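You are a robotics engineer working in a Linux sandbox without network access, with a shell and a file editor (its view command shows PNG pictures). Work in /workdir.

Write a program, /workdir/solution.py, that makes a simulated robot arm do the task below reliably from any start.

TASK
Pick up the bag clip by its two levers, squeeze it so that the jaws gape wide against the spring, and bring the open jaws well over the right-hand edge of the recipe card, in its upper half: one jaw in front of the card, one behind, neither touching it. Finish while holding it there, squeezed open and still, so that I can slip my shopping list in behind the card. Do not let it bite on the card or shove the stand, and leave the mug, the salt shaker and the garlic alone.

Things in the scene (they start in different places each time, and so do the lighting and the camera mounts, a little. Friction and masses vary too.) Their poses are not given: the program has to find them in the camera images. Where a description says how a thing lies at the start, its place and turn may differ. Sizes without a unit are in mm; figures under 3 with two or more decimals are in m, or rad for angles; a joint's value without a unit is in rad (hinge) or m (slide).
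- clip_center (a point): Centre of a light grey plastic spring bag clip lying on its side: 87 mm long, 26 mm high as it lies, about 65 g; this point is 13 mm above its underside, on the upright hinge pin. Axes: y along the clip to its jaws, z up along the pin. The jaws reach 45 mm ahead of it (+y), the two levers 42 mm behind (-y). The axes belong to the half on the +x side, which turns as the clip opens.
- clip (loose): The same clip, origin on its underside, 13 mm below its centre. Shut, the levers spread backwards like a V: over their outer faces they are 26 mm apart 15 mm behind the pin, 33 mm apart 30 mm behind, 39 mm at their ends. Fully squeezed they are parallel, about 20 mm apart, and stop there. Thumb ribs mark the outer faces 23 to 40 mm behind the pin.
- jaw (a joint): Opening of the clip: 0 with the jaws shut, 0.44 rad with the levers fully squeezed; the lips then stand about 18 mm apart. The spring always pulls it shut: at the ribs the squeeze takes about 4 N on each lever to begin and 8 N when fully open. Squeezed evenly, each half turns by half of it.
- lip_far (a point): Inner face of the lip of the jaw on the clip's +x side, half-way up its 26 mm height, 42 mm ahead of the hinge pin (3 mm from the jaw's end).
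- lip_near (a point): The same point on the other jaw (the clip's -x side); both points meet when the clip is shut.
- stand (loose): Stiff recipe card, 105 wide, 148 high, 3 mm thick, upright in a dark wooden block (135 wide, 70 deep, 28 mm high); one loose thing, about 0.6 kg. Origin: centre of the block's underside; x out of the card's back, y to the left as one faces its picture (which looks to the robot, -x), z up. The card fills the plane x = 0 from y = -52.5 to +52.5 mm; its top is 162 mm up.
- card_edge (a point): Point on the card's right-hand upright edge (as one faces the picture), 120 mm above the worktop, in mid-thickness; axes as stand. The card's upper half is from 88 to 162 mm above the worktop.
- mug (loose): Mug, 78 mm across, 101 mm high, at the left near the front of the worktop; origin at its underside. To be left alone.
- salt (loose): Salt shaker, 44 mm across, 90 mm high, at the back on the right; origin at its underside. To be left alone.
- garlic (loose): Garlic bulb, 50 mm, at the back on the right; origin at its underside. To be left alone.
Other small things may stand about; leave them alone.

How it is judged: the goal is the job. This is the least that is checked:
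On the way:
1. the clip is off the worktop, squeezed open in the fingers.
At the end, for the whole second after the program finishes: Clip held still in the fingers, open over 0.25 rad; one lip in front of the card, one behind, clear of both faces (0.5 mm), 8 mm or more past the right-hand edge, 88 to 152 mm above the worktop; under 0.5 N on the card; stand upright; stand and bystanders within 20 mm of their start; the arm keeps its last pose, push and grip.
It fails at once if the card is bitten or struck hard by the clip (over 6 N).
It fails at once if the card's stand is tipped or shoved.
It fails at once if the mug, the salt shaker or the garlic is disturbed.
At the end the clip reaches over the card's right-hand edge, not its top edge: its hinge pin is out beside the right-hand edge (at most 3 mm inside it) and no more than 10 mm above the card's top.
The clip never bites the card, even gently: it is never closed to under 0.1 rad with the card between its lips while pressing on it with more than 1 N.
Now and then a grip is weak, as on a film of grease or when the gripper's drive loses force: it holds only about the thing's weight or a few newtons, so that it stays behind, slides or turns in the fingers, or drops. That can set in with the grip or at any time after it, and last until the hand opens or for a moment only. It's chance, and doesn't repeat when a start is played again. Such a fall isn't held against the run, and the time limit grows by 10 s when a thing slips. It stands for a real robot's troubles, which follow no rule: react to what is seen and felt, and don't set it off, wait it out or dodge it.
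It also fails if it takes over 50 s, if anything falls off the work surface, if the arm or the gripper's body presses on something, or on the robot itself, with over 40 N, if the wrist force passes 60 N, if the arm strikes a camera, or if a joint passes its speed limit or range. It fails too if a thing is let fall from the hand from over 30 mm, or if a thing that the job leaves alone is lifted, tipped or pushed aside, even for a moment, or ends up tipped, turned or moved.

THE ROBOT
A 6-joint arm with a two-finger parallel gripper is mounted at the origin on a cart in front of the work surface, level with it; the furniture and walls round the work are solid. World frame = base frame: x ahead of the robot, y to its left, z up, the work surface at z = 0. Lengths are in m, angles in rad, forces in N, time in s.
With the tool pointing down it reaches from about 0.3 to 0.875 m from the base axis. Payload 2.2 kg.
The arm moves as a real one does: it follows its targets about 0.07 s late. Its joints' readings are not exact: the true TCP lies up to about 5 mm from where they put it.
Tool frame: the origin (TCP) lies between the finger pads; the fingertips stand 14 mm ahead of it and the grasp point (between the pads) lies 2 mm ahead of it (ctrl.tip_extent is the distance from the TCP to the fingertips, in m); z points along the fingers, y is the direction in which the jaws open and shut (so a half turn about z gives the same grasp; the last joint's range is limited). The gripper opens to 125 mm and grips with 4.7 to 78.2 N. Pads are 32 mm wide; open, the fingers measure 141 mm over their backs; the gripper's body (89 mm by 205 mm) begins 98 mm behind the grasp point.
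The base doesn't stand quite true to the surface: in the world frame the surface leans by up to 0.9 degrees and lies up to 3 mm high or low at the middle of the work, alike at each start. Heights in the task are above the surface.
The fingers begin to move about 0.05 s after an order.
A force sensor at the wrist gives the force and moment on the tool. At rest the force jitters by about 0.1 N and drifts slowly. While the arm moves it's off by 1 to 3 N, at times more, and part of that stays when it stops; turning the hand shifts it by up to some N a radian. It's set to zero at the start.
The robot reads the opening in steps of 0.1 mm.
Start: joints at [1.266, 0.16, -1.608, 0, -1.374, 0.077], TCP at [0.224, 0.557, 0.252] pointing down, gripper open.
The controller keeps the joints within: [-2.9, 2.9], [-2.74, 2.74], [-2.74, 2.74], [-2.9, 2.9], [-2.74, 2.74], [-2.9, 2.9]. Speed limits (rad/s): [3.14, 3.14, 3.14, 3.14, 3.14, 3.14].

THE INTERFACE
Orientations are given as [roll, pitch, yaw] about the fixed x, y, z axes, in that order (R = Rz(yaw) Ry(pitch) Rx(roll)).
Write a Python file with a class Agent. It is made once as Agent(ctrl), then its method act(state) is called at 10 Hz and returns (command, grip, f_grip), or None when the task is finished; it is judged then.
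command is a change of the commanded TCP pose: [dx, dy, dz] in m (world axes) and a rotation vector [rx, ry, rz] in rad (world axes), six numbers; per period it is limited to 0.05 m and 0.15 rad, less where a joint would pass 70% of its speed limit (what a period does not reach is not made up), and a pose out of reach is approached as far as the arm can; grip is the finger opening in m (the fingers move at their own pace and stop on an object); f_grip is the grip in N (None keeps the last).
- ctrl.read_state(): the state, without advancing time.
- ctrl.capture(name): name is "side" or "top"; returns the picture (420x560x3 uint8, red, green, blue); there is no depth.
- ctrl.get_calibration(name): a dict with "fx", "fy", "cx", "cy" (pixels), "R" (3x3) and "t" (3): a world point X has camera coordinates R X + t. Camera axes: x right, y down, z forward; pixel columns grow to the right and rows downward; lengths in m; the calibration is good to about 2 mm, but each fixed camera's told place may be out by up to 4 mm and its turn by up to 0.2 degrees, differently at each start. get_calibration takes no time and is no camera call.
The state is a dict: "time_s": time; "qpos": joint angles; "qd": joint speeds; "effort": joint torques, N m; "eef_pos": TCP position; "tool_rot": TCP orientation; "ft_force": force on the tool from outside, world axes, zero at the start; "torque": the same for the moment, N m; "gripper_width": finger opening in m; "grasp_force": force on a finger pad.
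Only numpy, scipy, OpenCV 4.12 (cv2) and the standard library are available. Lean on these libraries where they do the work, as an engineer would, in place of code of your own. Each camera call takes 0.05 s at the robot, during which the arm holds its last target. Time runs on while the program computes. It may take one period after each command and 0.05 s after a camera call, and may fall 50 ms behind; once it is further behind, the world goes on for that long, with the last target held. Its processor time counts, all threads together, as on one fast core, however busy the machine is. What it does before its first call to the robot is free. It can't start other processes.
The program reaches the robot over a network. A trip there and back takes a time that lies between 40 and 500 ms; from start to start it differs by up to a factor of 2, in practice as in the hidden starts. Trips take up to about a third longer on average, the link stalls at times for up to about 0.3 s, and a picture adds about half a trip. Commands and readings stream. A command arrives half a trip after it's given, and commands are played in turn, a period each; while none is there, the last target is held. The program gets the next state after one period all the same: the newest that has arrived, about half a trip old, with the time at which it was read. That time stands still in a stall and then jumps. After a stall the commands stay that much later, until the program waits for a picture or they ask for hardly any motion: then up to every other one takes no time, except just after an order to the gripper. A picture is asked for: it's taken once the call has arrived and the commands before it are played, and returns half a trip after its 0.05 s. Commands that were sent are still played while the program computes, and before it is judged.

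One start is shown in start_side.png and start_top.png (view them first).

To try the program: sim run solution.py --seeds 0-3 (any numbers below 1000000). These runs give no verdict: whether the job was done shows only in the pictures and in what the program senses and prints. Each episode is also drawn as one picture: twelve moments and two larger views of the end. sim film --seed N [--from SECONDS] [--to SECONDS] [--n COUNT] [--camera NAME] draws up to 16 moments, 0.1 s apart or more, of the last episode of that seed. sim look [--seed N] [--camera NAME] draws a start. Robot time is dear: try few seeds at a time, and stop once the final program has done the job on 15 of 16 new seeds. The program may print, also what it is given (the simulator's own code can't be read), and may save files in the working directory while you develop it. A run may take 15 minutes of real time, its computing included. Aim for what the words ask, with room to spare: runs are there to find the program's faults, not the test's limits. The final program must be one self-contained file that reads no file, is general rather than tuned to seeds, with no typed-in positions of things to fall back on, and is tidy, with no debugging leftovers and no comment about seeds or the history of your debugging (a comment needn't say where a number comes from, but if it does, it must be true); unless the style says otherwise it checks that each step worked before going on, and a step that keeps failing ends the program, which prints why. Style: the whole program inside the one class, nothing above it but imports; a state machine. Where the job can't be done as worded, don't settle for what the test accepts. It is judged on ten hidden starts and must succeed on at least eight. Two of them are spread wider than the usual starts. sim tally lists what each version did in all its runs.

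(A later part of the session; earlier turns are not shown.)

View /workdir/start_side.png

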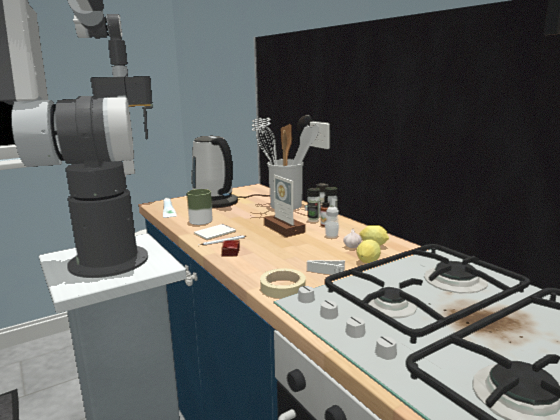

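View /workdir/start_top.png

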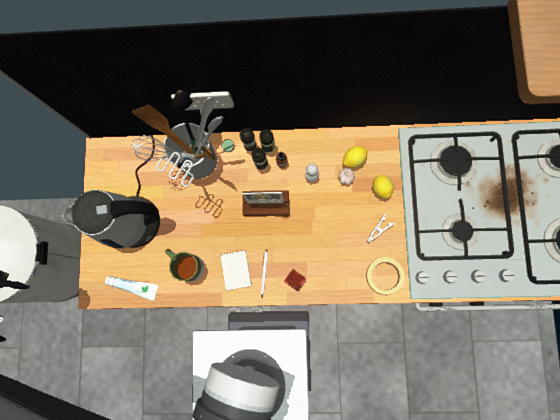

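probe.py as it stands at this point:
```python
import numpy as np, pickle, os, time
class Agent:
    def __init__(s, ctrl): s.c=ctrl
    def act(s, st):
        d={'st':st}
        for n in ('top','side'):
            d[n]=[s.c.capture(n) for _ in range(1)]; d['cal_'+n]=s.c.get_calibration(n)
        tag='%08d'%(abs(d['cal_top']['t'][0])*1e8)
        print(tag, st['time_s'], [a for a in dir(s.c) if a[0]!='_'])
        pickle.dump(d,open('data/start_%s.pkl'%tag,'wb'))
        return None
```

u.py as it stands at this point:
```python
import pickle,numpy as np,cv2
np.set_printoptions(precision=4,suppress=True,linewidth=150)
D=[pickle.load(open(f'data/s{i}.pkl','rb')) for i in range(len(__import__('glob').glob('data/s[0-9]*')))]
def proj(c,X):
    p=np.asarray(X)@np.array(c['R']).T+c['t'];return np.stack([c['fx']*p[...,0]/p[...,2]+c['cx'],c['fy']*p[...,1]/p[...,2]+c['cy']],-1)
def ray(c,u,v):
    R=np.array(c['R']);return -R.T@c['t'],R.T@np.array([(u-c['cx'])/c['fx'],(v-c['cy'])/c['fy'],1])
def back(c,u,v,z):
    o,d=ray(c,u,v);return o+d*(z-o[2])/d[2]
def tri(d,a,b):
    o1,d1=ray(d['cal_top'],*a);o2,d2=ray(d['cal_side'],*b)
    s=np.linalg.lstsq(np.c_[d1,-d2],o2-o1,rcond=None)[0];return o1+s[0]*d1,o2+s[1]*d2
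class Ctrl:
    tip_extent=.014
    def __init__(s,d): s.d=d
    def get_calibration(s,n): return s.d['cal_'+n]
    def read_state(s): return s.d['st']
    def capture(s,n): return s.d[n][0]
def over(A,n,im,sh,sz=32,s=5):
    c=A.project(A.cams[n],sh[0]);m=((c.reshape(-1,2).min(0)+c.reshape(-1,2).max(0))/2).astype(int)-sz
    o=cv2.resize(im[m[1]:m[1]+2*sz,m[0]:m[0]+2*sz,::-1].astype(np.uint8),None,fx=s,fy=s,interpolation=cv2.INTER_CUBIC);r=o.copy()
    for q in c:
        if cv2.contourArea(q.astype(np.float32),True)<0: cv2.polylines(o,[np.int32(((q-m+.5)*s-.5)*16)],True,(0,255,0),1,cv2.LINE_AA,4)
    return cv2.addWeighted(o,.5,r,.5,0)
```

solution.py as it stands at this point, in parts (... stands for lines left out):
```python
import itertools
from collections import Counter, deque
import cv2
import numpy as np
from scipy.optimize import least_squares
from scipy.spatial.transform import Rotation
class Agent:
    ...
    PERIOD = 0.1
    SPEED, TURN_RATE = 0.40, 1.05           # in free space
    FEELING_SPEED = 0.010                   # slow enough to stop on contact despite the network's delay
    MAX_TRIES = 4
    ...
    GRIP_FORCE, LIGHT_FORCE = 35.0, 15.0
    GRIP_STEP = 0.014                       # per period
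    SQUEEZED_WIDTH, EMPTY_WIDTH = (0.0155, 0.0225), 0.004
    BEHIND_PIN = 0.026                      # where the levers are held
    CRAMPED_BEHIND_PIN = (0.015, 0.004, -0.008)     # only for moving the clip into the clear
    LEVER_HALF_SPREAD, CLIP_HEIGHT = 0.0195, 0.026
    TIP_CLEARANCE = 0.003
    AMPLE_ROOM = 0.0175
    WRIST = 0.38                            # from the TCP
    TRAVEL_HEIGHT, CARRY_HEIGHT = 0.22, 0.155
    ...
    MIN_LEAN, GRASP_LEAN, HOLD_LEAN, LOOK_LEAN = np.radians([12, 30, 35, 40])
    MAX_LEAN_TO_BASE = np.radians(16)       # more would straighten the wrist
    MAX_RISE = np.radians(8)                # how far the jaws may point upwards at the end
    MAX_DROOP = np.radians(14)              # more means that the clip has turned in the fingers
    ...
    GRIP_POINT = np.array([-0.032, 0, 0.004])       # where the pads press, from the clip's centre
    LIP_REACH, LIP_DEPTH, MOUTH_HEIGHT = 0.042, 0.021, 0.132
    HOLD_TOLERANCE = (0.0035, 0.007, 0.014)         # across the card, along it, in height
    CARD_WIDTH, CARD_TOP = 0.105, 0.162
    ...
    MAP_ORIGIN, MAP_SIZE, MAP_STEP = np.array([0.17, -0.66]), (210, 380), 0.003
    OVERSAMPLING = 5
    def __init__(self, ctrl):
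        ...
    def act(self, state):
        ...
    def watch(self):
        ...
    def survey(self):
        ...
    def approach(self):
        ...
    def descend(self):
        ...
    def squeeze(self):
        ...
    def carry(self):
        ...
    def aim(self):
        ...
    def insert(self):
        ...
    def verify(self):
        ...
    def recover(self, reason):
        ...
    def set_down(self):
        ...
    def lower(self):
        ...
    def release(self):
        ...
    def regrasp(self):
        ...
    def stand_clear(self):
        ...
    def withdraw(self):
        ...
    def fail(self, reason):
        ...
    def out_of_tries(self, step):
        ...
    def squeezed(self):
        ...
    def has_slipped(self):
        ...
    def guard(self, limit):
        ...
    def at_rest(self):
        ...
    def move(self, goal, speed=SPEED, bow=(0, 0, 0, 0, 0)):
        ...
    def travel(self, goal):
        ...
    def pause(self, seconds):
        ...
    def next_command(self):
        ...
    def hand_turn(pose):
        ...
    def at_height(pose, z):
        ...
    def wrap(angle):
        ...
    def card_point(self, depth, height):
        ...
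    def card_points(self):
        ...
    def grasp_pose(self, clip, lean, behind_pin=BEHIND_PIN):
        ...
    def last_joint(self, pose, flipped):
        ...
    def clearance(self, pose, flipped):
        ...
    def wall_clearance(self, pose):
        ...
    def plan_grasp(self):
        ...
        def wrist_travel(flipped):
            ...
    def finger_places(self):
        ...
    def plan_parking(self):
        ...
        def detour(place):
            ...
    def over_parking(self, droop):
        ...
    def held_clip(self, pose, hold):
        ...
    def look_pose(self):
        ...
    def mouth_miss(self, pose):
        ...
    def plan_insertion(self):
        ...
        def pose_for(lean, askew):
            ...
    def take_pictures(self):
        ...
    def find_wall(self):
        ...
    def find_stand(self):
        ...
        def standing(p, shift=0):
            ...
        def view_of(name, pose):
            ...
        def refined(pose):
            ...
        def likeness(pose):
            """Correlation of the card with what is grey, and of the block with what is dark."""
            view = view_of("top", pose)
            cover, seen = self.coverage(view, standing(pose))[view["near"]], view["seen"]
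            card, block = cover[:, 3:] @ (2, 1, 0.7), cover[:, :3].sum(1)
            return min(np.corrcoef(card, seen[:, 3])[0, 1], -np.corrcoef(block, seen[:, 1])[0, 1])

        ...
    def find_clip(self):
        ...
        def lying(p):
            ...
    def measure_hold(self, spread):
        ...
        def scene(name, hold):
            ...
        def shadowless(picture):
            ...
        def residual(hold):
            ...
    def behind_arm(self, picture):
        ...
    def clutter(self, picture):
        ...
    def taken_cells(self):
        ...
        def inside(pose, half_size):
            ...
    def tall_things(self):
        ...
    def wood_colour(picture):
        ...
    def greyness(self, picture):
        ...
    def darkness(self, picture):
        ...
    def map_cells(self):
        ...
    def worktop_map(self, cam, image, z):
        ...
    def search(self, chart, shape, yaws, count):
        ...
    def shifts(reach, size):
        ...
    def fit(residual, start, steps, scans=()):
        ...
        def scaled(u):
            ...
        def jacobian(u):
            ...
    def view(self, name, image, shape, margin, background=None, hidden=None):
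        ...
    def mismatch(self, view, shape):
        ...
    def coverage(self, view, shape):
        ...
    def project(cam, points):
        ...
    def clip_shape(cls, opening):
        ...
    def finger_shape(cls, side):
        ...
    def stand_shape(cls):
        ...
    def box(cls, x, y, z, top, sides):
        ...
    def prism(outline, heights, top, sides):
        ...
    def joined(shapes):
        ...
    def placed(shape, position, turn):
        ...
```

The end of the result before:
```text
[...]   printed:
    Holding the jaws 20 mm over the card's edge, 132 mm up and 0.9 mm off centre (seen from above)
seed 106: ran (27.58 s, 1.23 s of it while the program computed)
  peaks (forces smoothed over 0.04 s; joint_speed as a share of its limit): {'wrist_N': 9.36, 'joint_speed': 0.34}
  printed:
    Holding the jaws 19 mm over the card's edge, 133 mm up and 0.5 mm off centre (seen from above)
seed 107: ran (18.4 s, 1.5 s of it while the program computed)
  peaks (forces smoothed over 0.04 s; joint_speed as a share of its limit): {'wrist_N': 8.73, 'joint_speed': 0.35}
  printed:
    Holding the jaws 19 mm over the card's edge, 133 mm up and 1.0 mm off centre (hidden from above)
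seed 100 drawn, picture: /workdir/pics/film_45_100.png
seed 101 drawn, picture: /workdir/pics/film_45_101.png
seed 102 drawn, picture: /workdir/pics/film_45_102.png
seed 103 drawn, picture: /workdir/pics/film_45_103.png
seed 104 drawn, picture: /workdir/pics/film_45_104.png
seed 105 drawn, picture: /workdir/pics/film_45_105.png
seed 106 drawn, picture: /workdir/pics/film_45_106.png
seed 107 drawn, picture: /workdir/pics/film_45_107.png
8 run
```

```bash
cd /workdir; sim run solution.py --seeds 108-115 | grep -v -e drawn -e printed; cat > e.py <<'E'
import cv2,glob,numpy as np
for name,seeds in(('m.png',range(100,108)),('m2.png',range(108,116))):
    T=[]
    for s in seeds:
        im=cv2.imread(sorted(glob.glob(f'pics/film_*_{s}.png'))[-1]);im=np.uint8(255*(im/255)**.75)
        t=np.hstack([cv2.resize(im[815:1000,180:430],(600,444),interpolation=cv2.INTER_CUBIC),cv2.resize(im[800:990,840:1010],(397,444),interpolation=cv2.INTER_CUBIC)])
        cv2.putText(t,str(s),(5,30),0,1,(0,255,0),2);T.append(t)
    cv2.imwrite(name,np.vstack([np.hstack(T[i:i+2]) for i in range(0,8,2)]))
E
python3 e.py
```

View /workdir/m.png

View /workdir/m2.png

```text
seed 108: ran (19.82 s, 1.21 s of it while the program computed)
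  peaks (forces smoothed over 0.04 s; joint_speed as a share of its limit): {'wrist_N': 3.35, 'joint_speed': 0.34}
    Holding the jaws 19 mm over the card's edge, 131 mm up and 0.7 mm off centre (seen from above)
seed 109: ran (26.48 s, 1.06 s of it while the program computed)
  peaks (forces smoothed over 0.04 s; joint_speed as a share of its limit): {'wrist_N': 3.93, 'joint_speed': 0.35}
    Holding the jaws 21 mm over the card's edge, 132 mm up and 0.4 mm off centre (seen from above)
seed 110: ran (24.53 s, 1.21 s of it while the program computed)
  peaks (forces smoothed over 0.04 s; joint_speed as a share of its limit): {'wrist_N': 2.22, 'joint_speed': 0.35}
    Holding the jaws 19 mm over the card's edge, 132 mm up and 0.2 mm off centre (seen from above)
seed 111: ran (6.88 s, 3.82 s of it while the program computed)
  peaks (forces smoothed over 0.04 s; joint_speed as a share of its limit): {'wrist_N': 0.14, 'joint_speed': 0.0}
    Giving up: the card's stand was not found
seed 112: ran (19.63 s, 2.08 s of it while the program computed)
  peaks (forces smoothed over 0.04 s; joint_speed as a share of its limit): {'wrist_N': 2.78, 'joint_speed': 0.33}
    Holding the jaws 21 mm over the card's edge, 134 mm up and 0.8 mm off centre (seen from above)
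seed 113: ran (26.99 s, 1.63 s of it while the program computed)
  peaks (forces smoothed over 0.04 s; joint_speed as a share of its limit): {'wrist_N': 9.77, 'joint_speed': 0.31}
    Holding the jaws 19 mm over the card's edge, 133 mm up and 0.5 mm off centre (seen from above)
seed 114: ran (18.74 s, 1.72 s of it while the program computed)
  peaks (forces smoothed over 0.04 s; joint_speed as a share of its limit): {'wrist_N': 4.57, 'joint_speed': 0.32}
    Holding the jaws 20 mm over the card's edge, 132 mm up and 1.3 mm off centre (seen from above)
seed 115: ran (28.4 s, 1.73 s of it while the program computed)
  peaks (forces smoothed over 0.04 s; joint_speed as a share of its limit): {'wrist_N': 2.2, 'joint_speed': 0.34}
    Holding the jaws 20 mm over the card's edge, 133 mm up and 1.0 mm off centre (seen from above)
8 run
Traceback (most recent call last):
  File "/workdir/e.py", line 5, in <module>
    im=cv2.imread(sorted(glob.glob(f'pics/film_*_{s}.png'))[-1]);im=np.uint8(255*(im/255)**.75)
                  ~~~~~~~~~~~~~~~~~~~~~~~~~~~~~~~~~~~~~~~~~^^^^
IndexError: list index out of range
```

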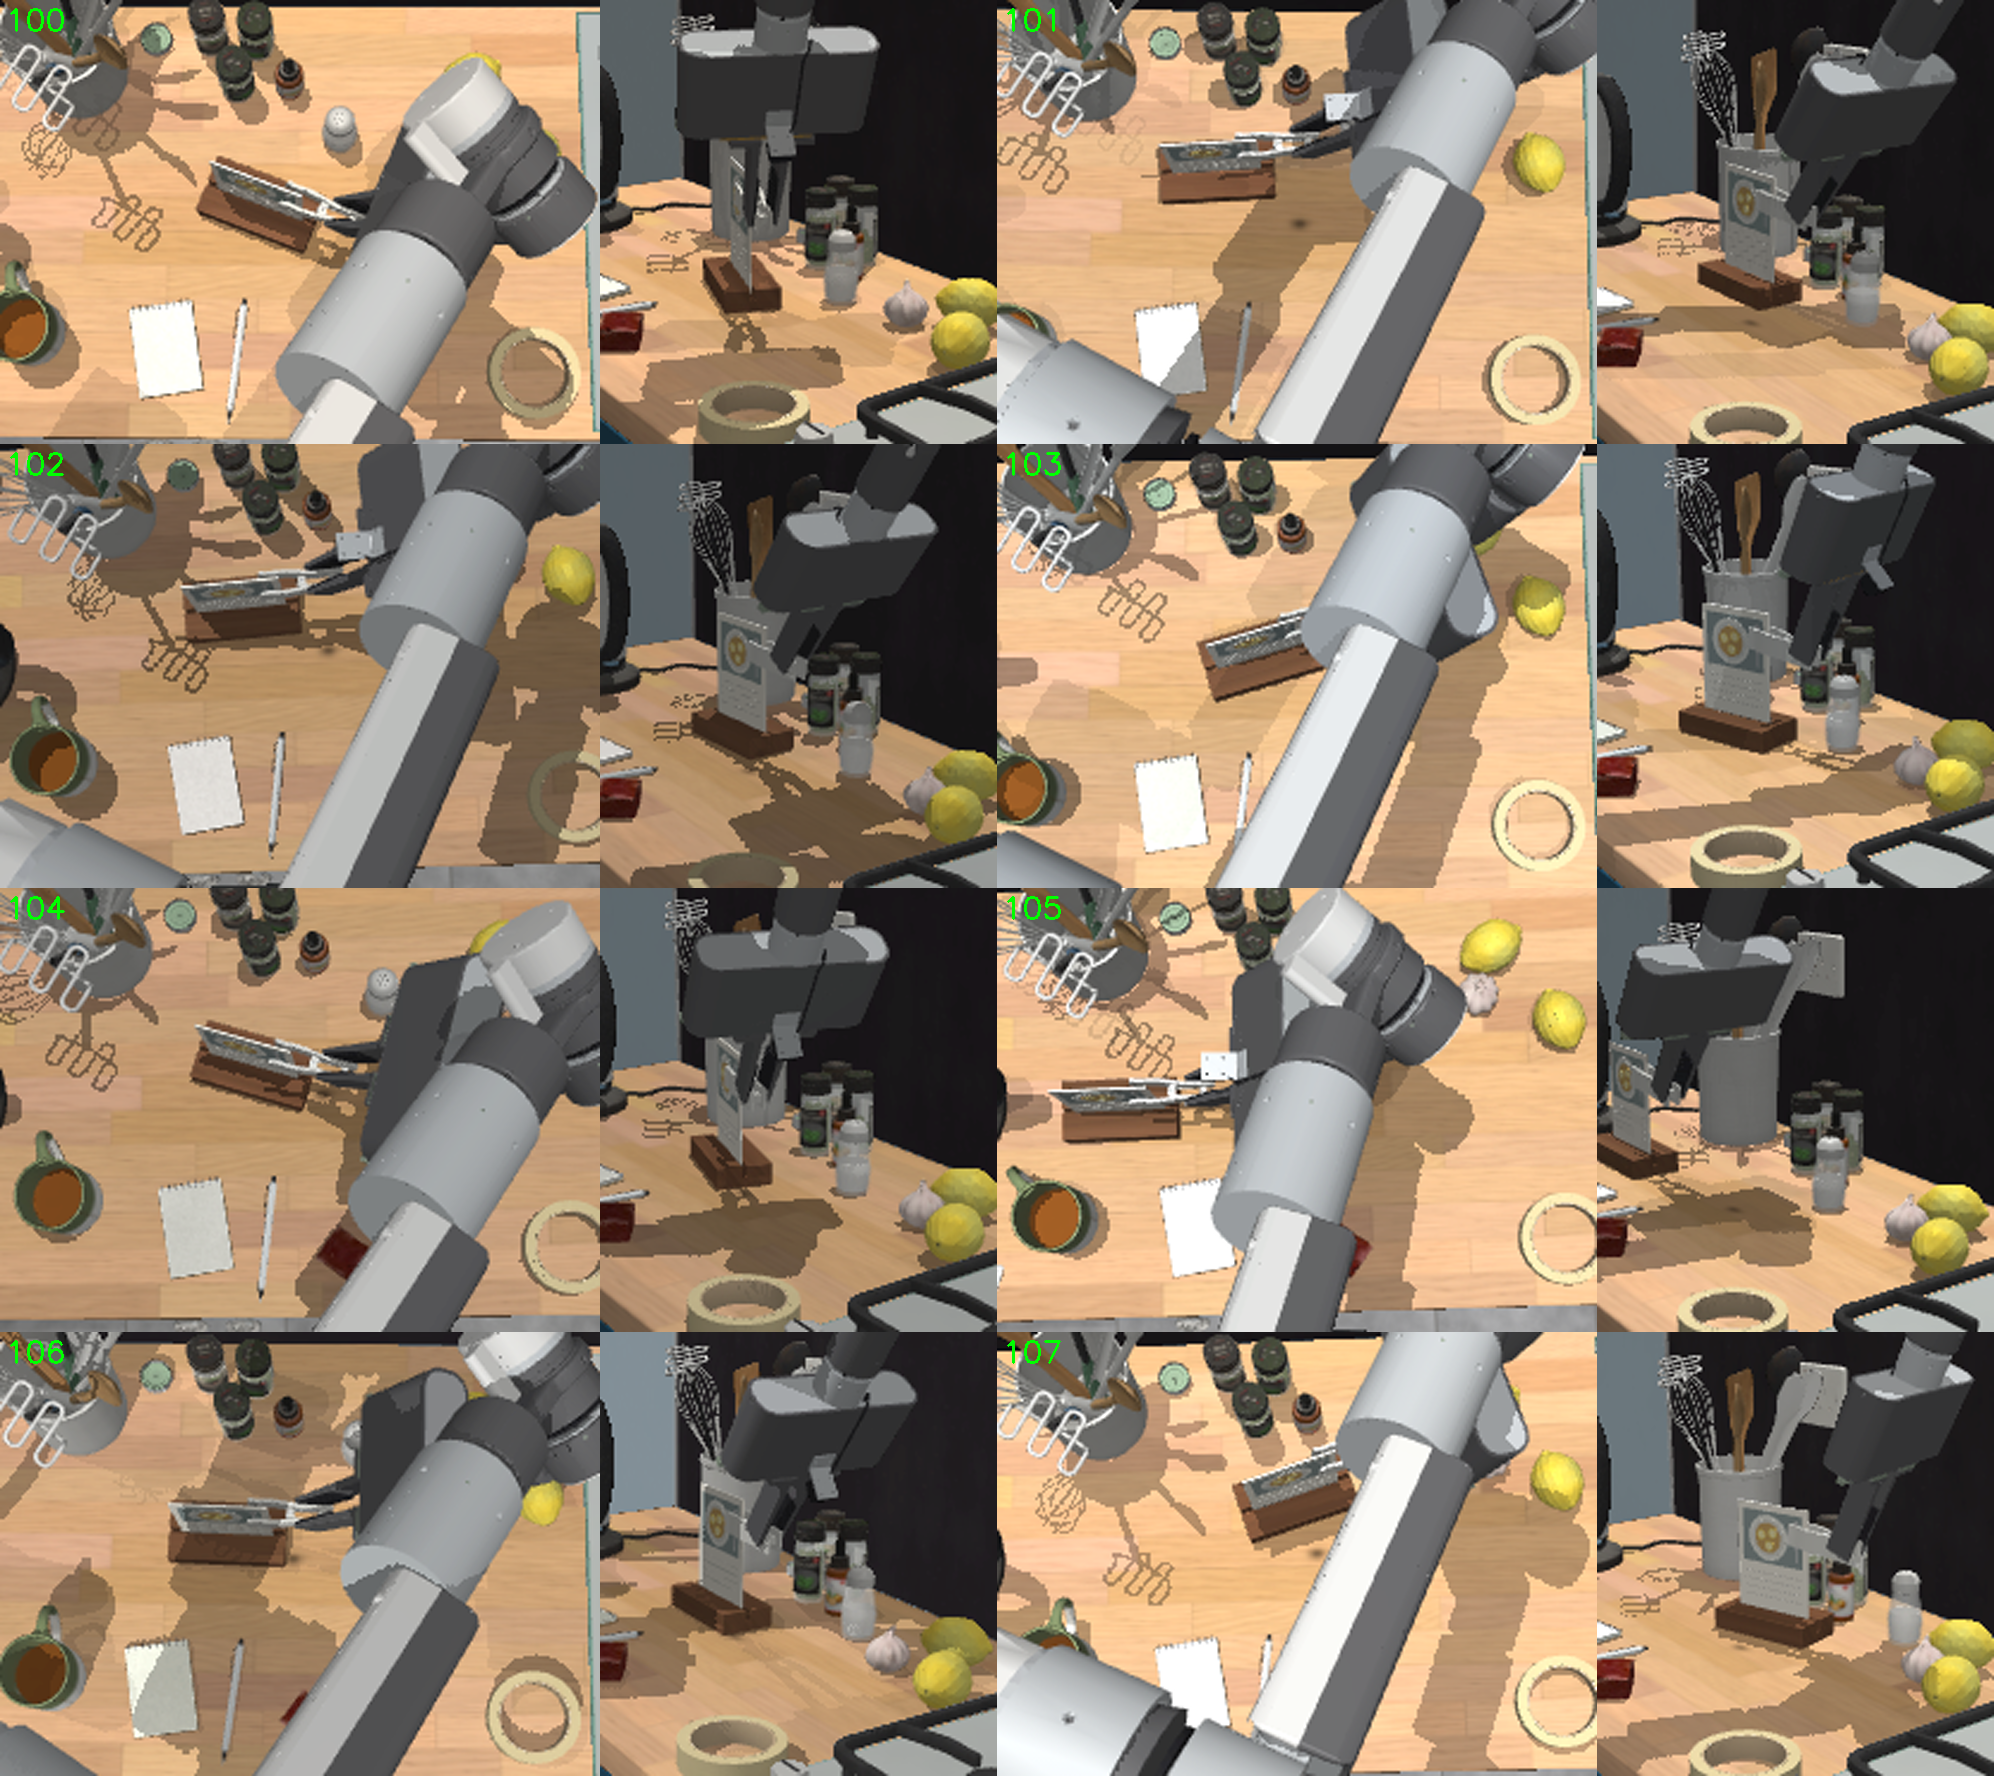

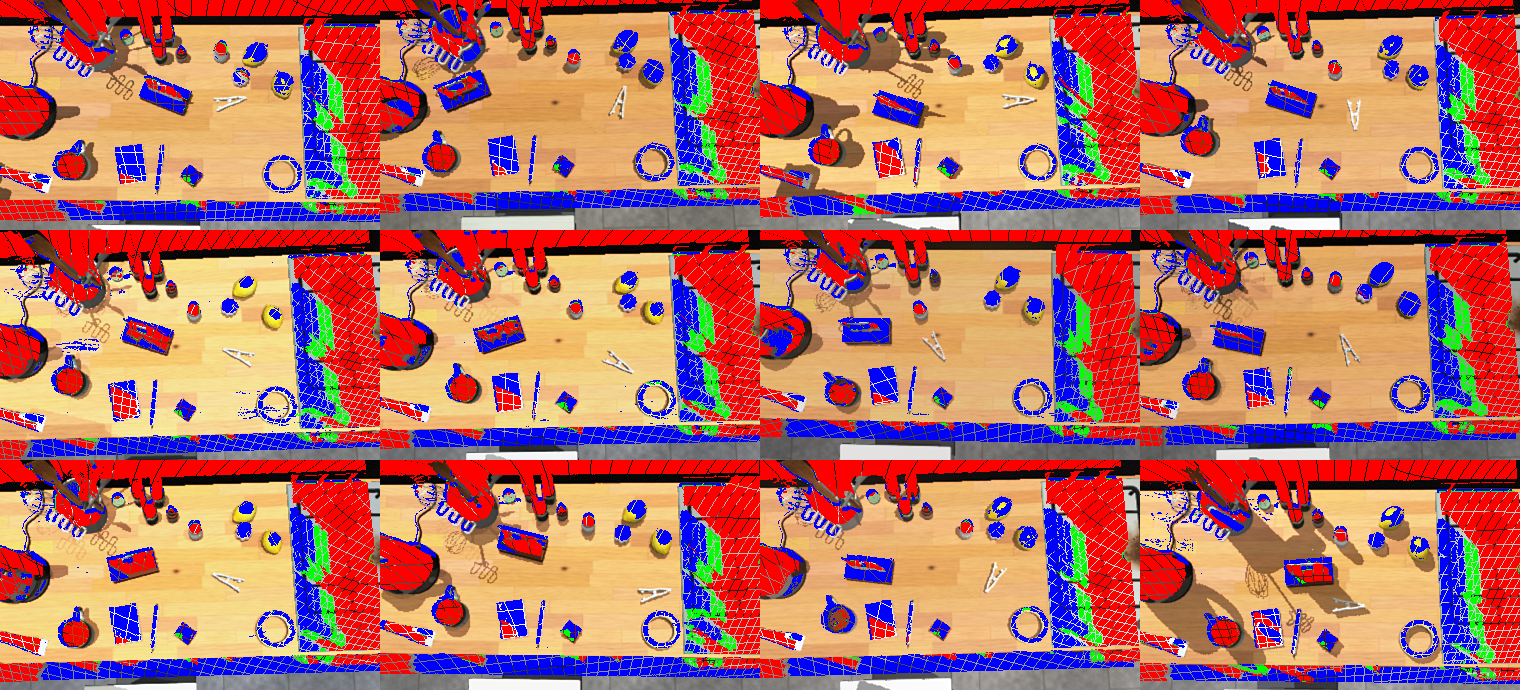

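```bash
cd /workdir; sed -i 's/range(108,116)/(108,109,110,112,113,114,115,115)/' e.py; python3 e.py; sim run probe.py --seeds 111 >/dev/null; mv data/start_*.pkl data/s20.pkl; python3 - <<'E'
from u import *
src=open('solution.py').read().replace("            return min(np.corrcoef","            print(pose,'(%.2f %.2f)'%(np.corrcoef(card, seen[:, 3])[0, 1], -np.corrcoef(block, seen[:, 1])[0, 1]))\n            return min(np.corrcoef")
exec(src);d=D[20];A=Agent(Ctrl(d));print(A.survey())
k=np.dstack([A.darkness(A.background['top'])*255]*3).astype(np.uint8)
cv2.imwrite('m.png',cv2.resize(np.hstack([d['top'][0][90:320,100:440,::-1],k[90:320,100:440]]),None,fx=2.5,fy=2.5,interpolation=cv2.INTER_CUBIC))
E
```

View /workdir/m.png

View /workdir/m2.png

```text
[ 0.4971  0.3309 -0.1948] (-0.17 0.30)
[ 0.5175  0.3286 -0.1834] (0.22 0.49)
[0.3413 0.153  1.0382] (-0.03 0.39)
[0.4275 0.3188 1.0427] (0.66 0.22)
[ 0.5027  0.3456 -0.1954] (-0.14 0.21)
survey
```

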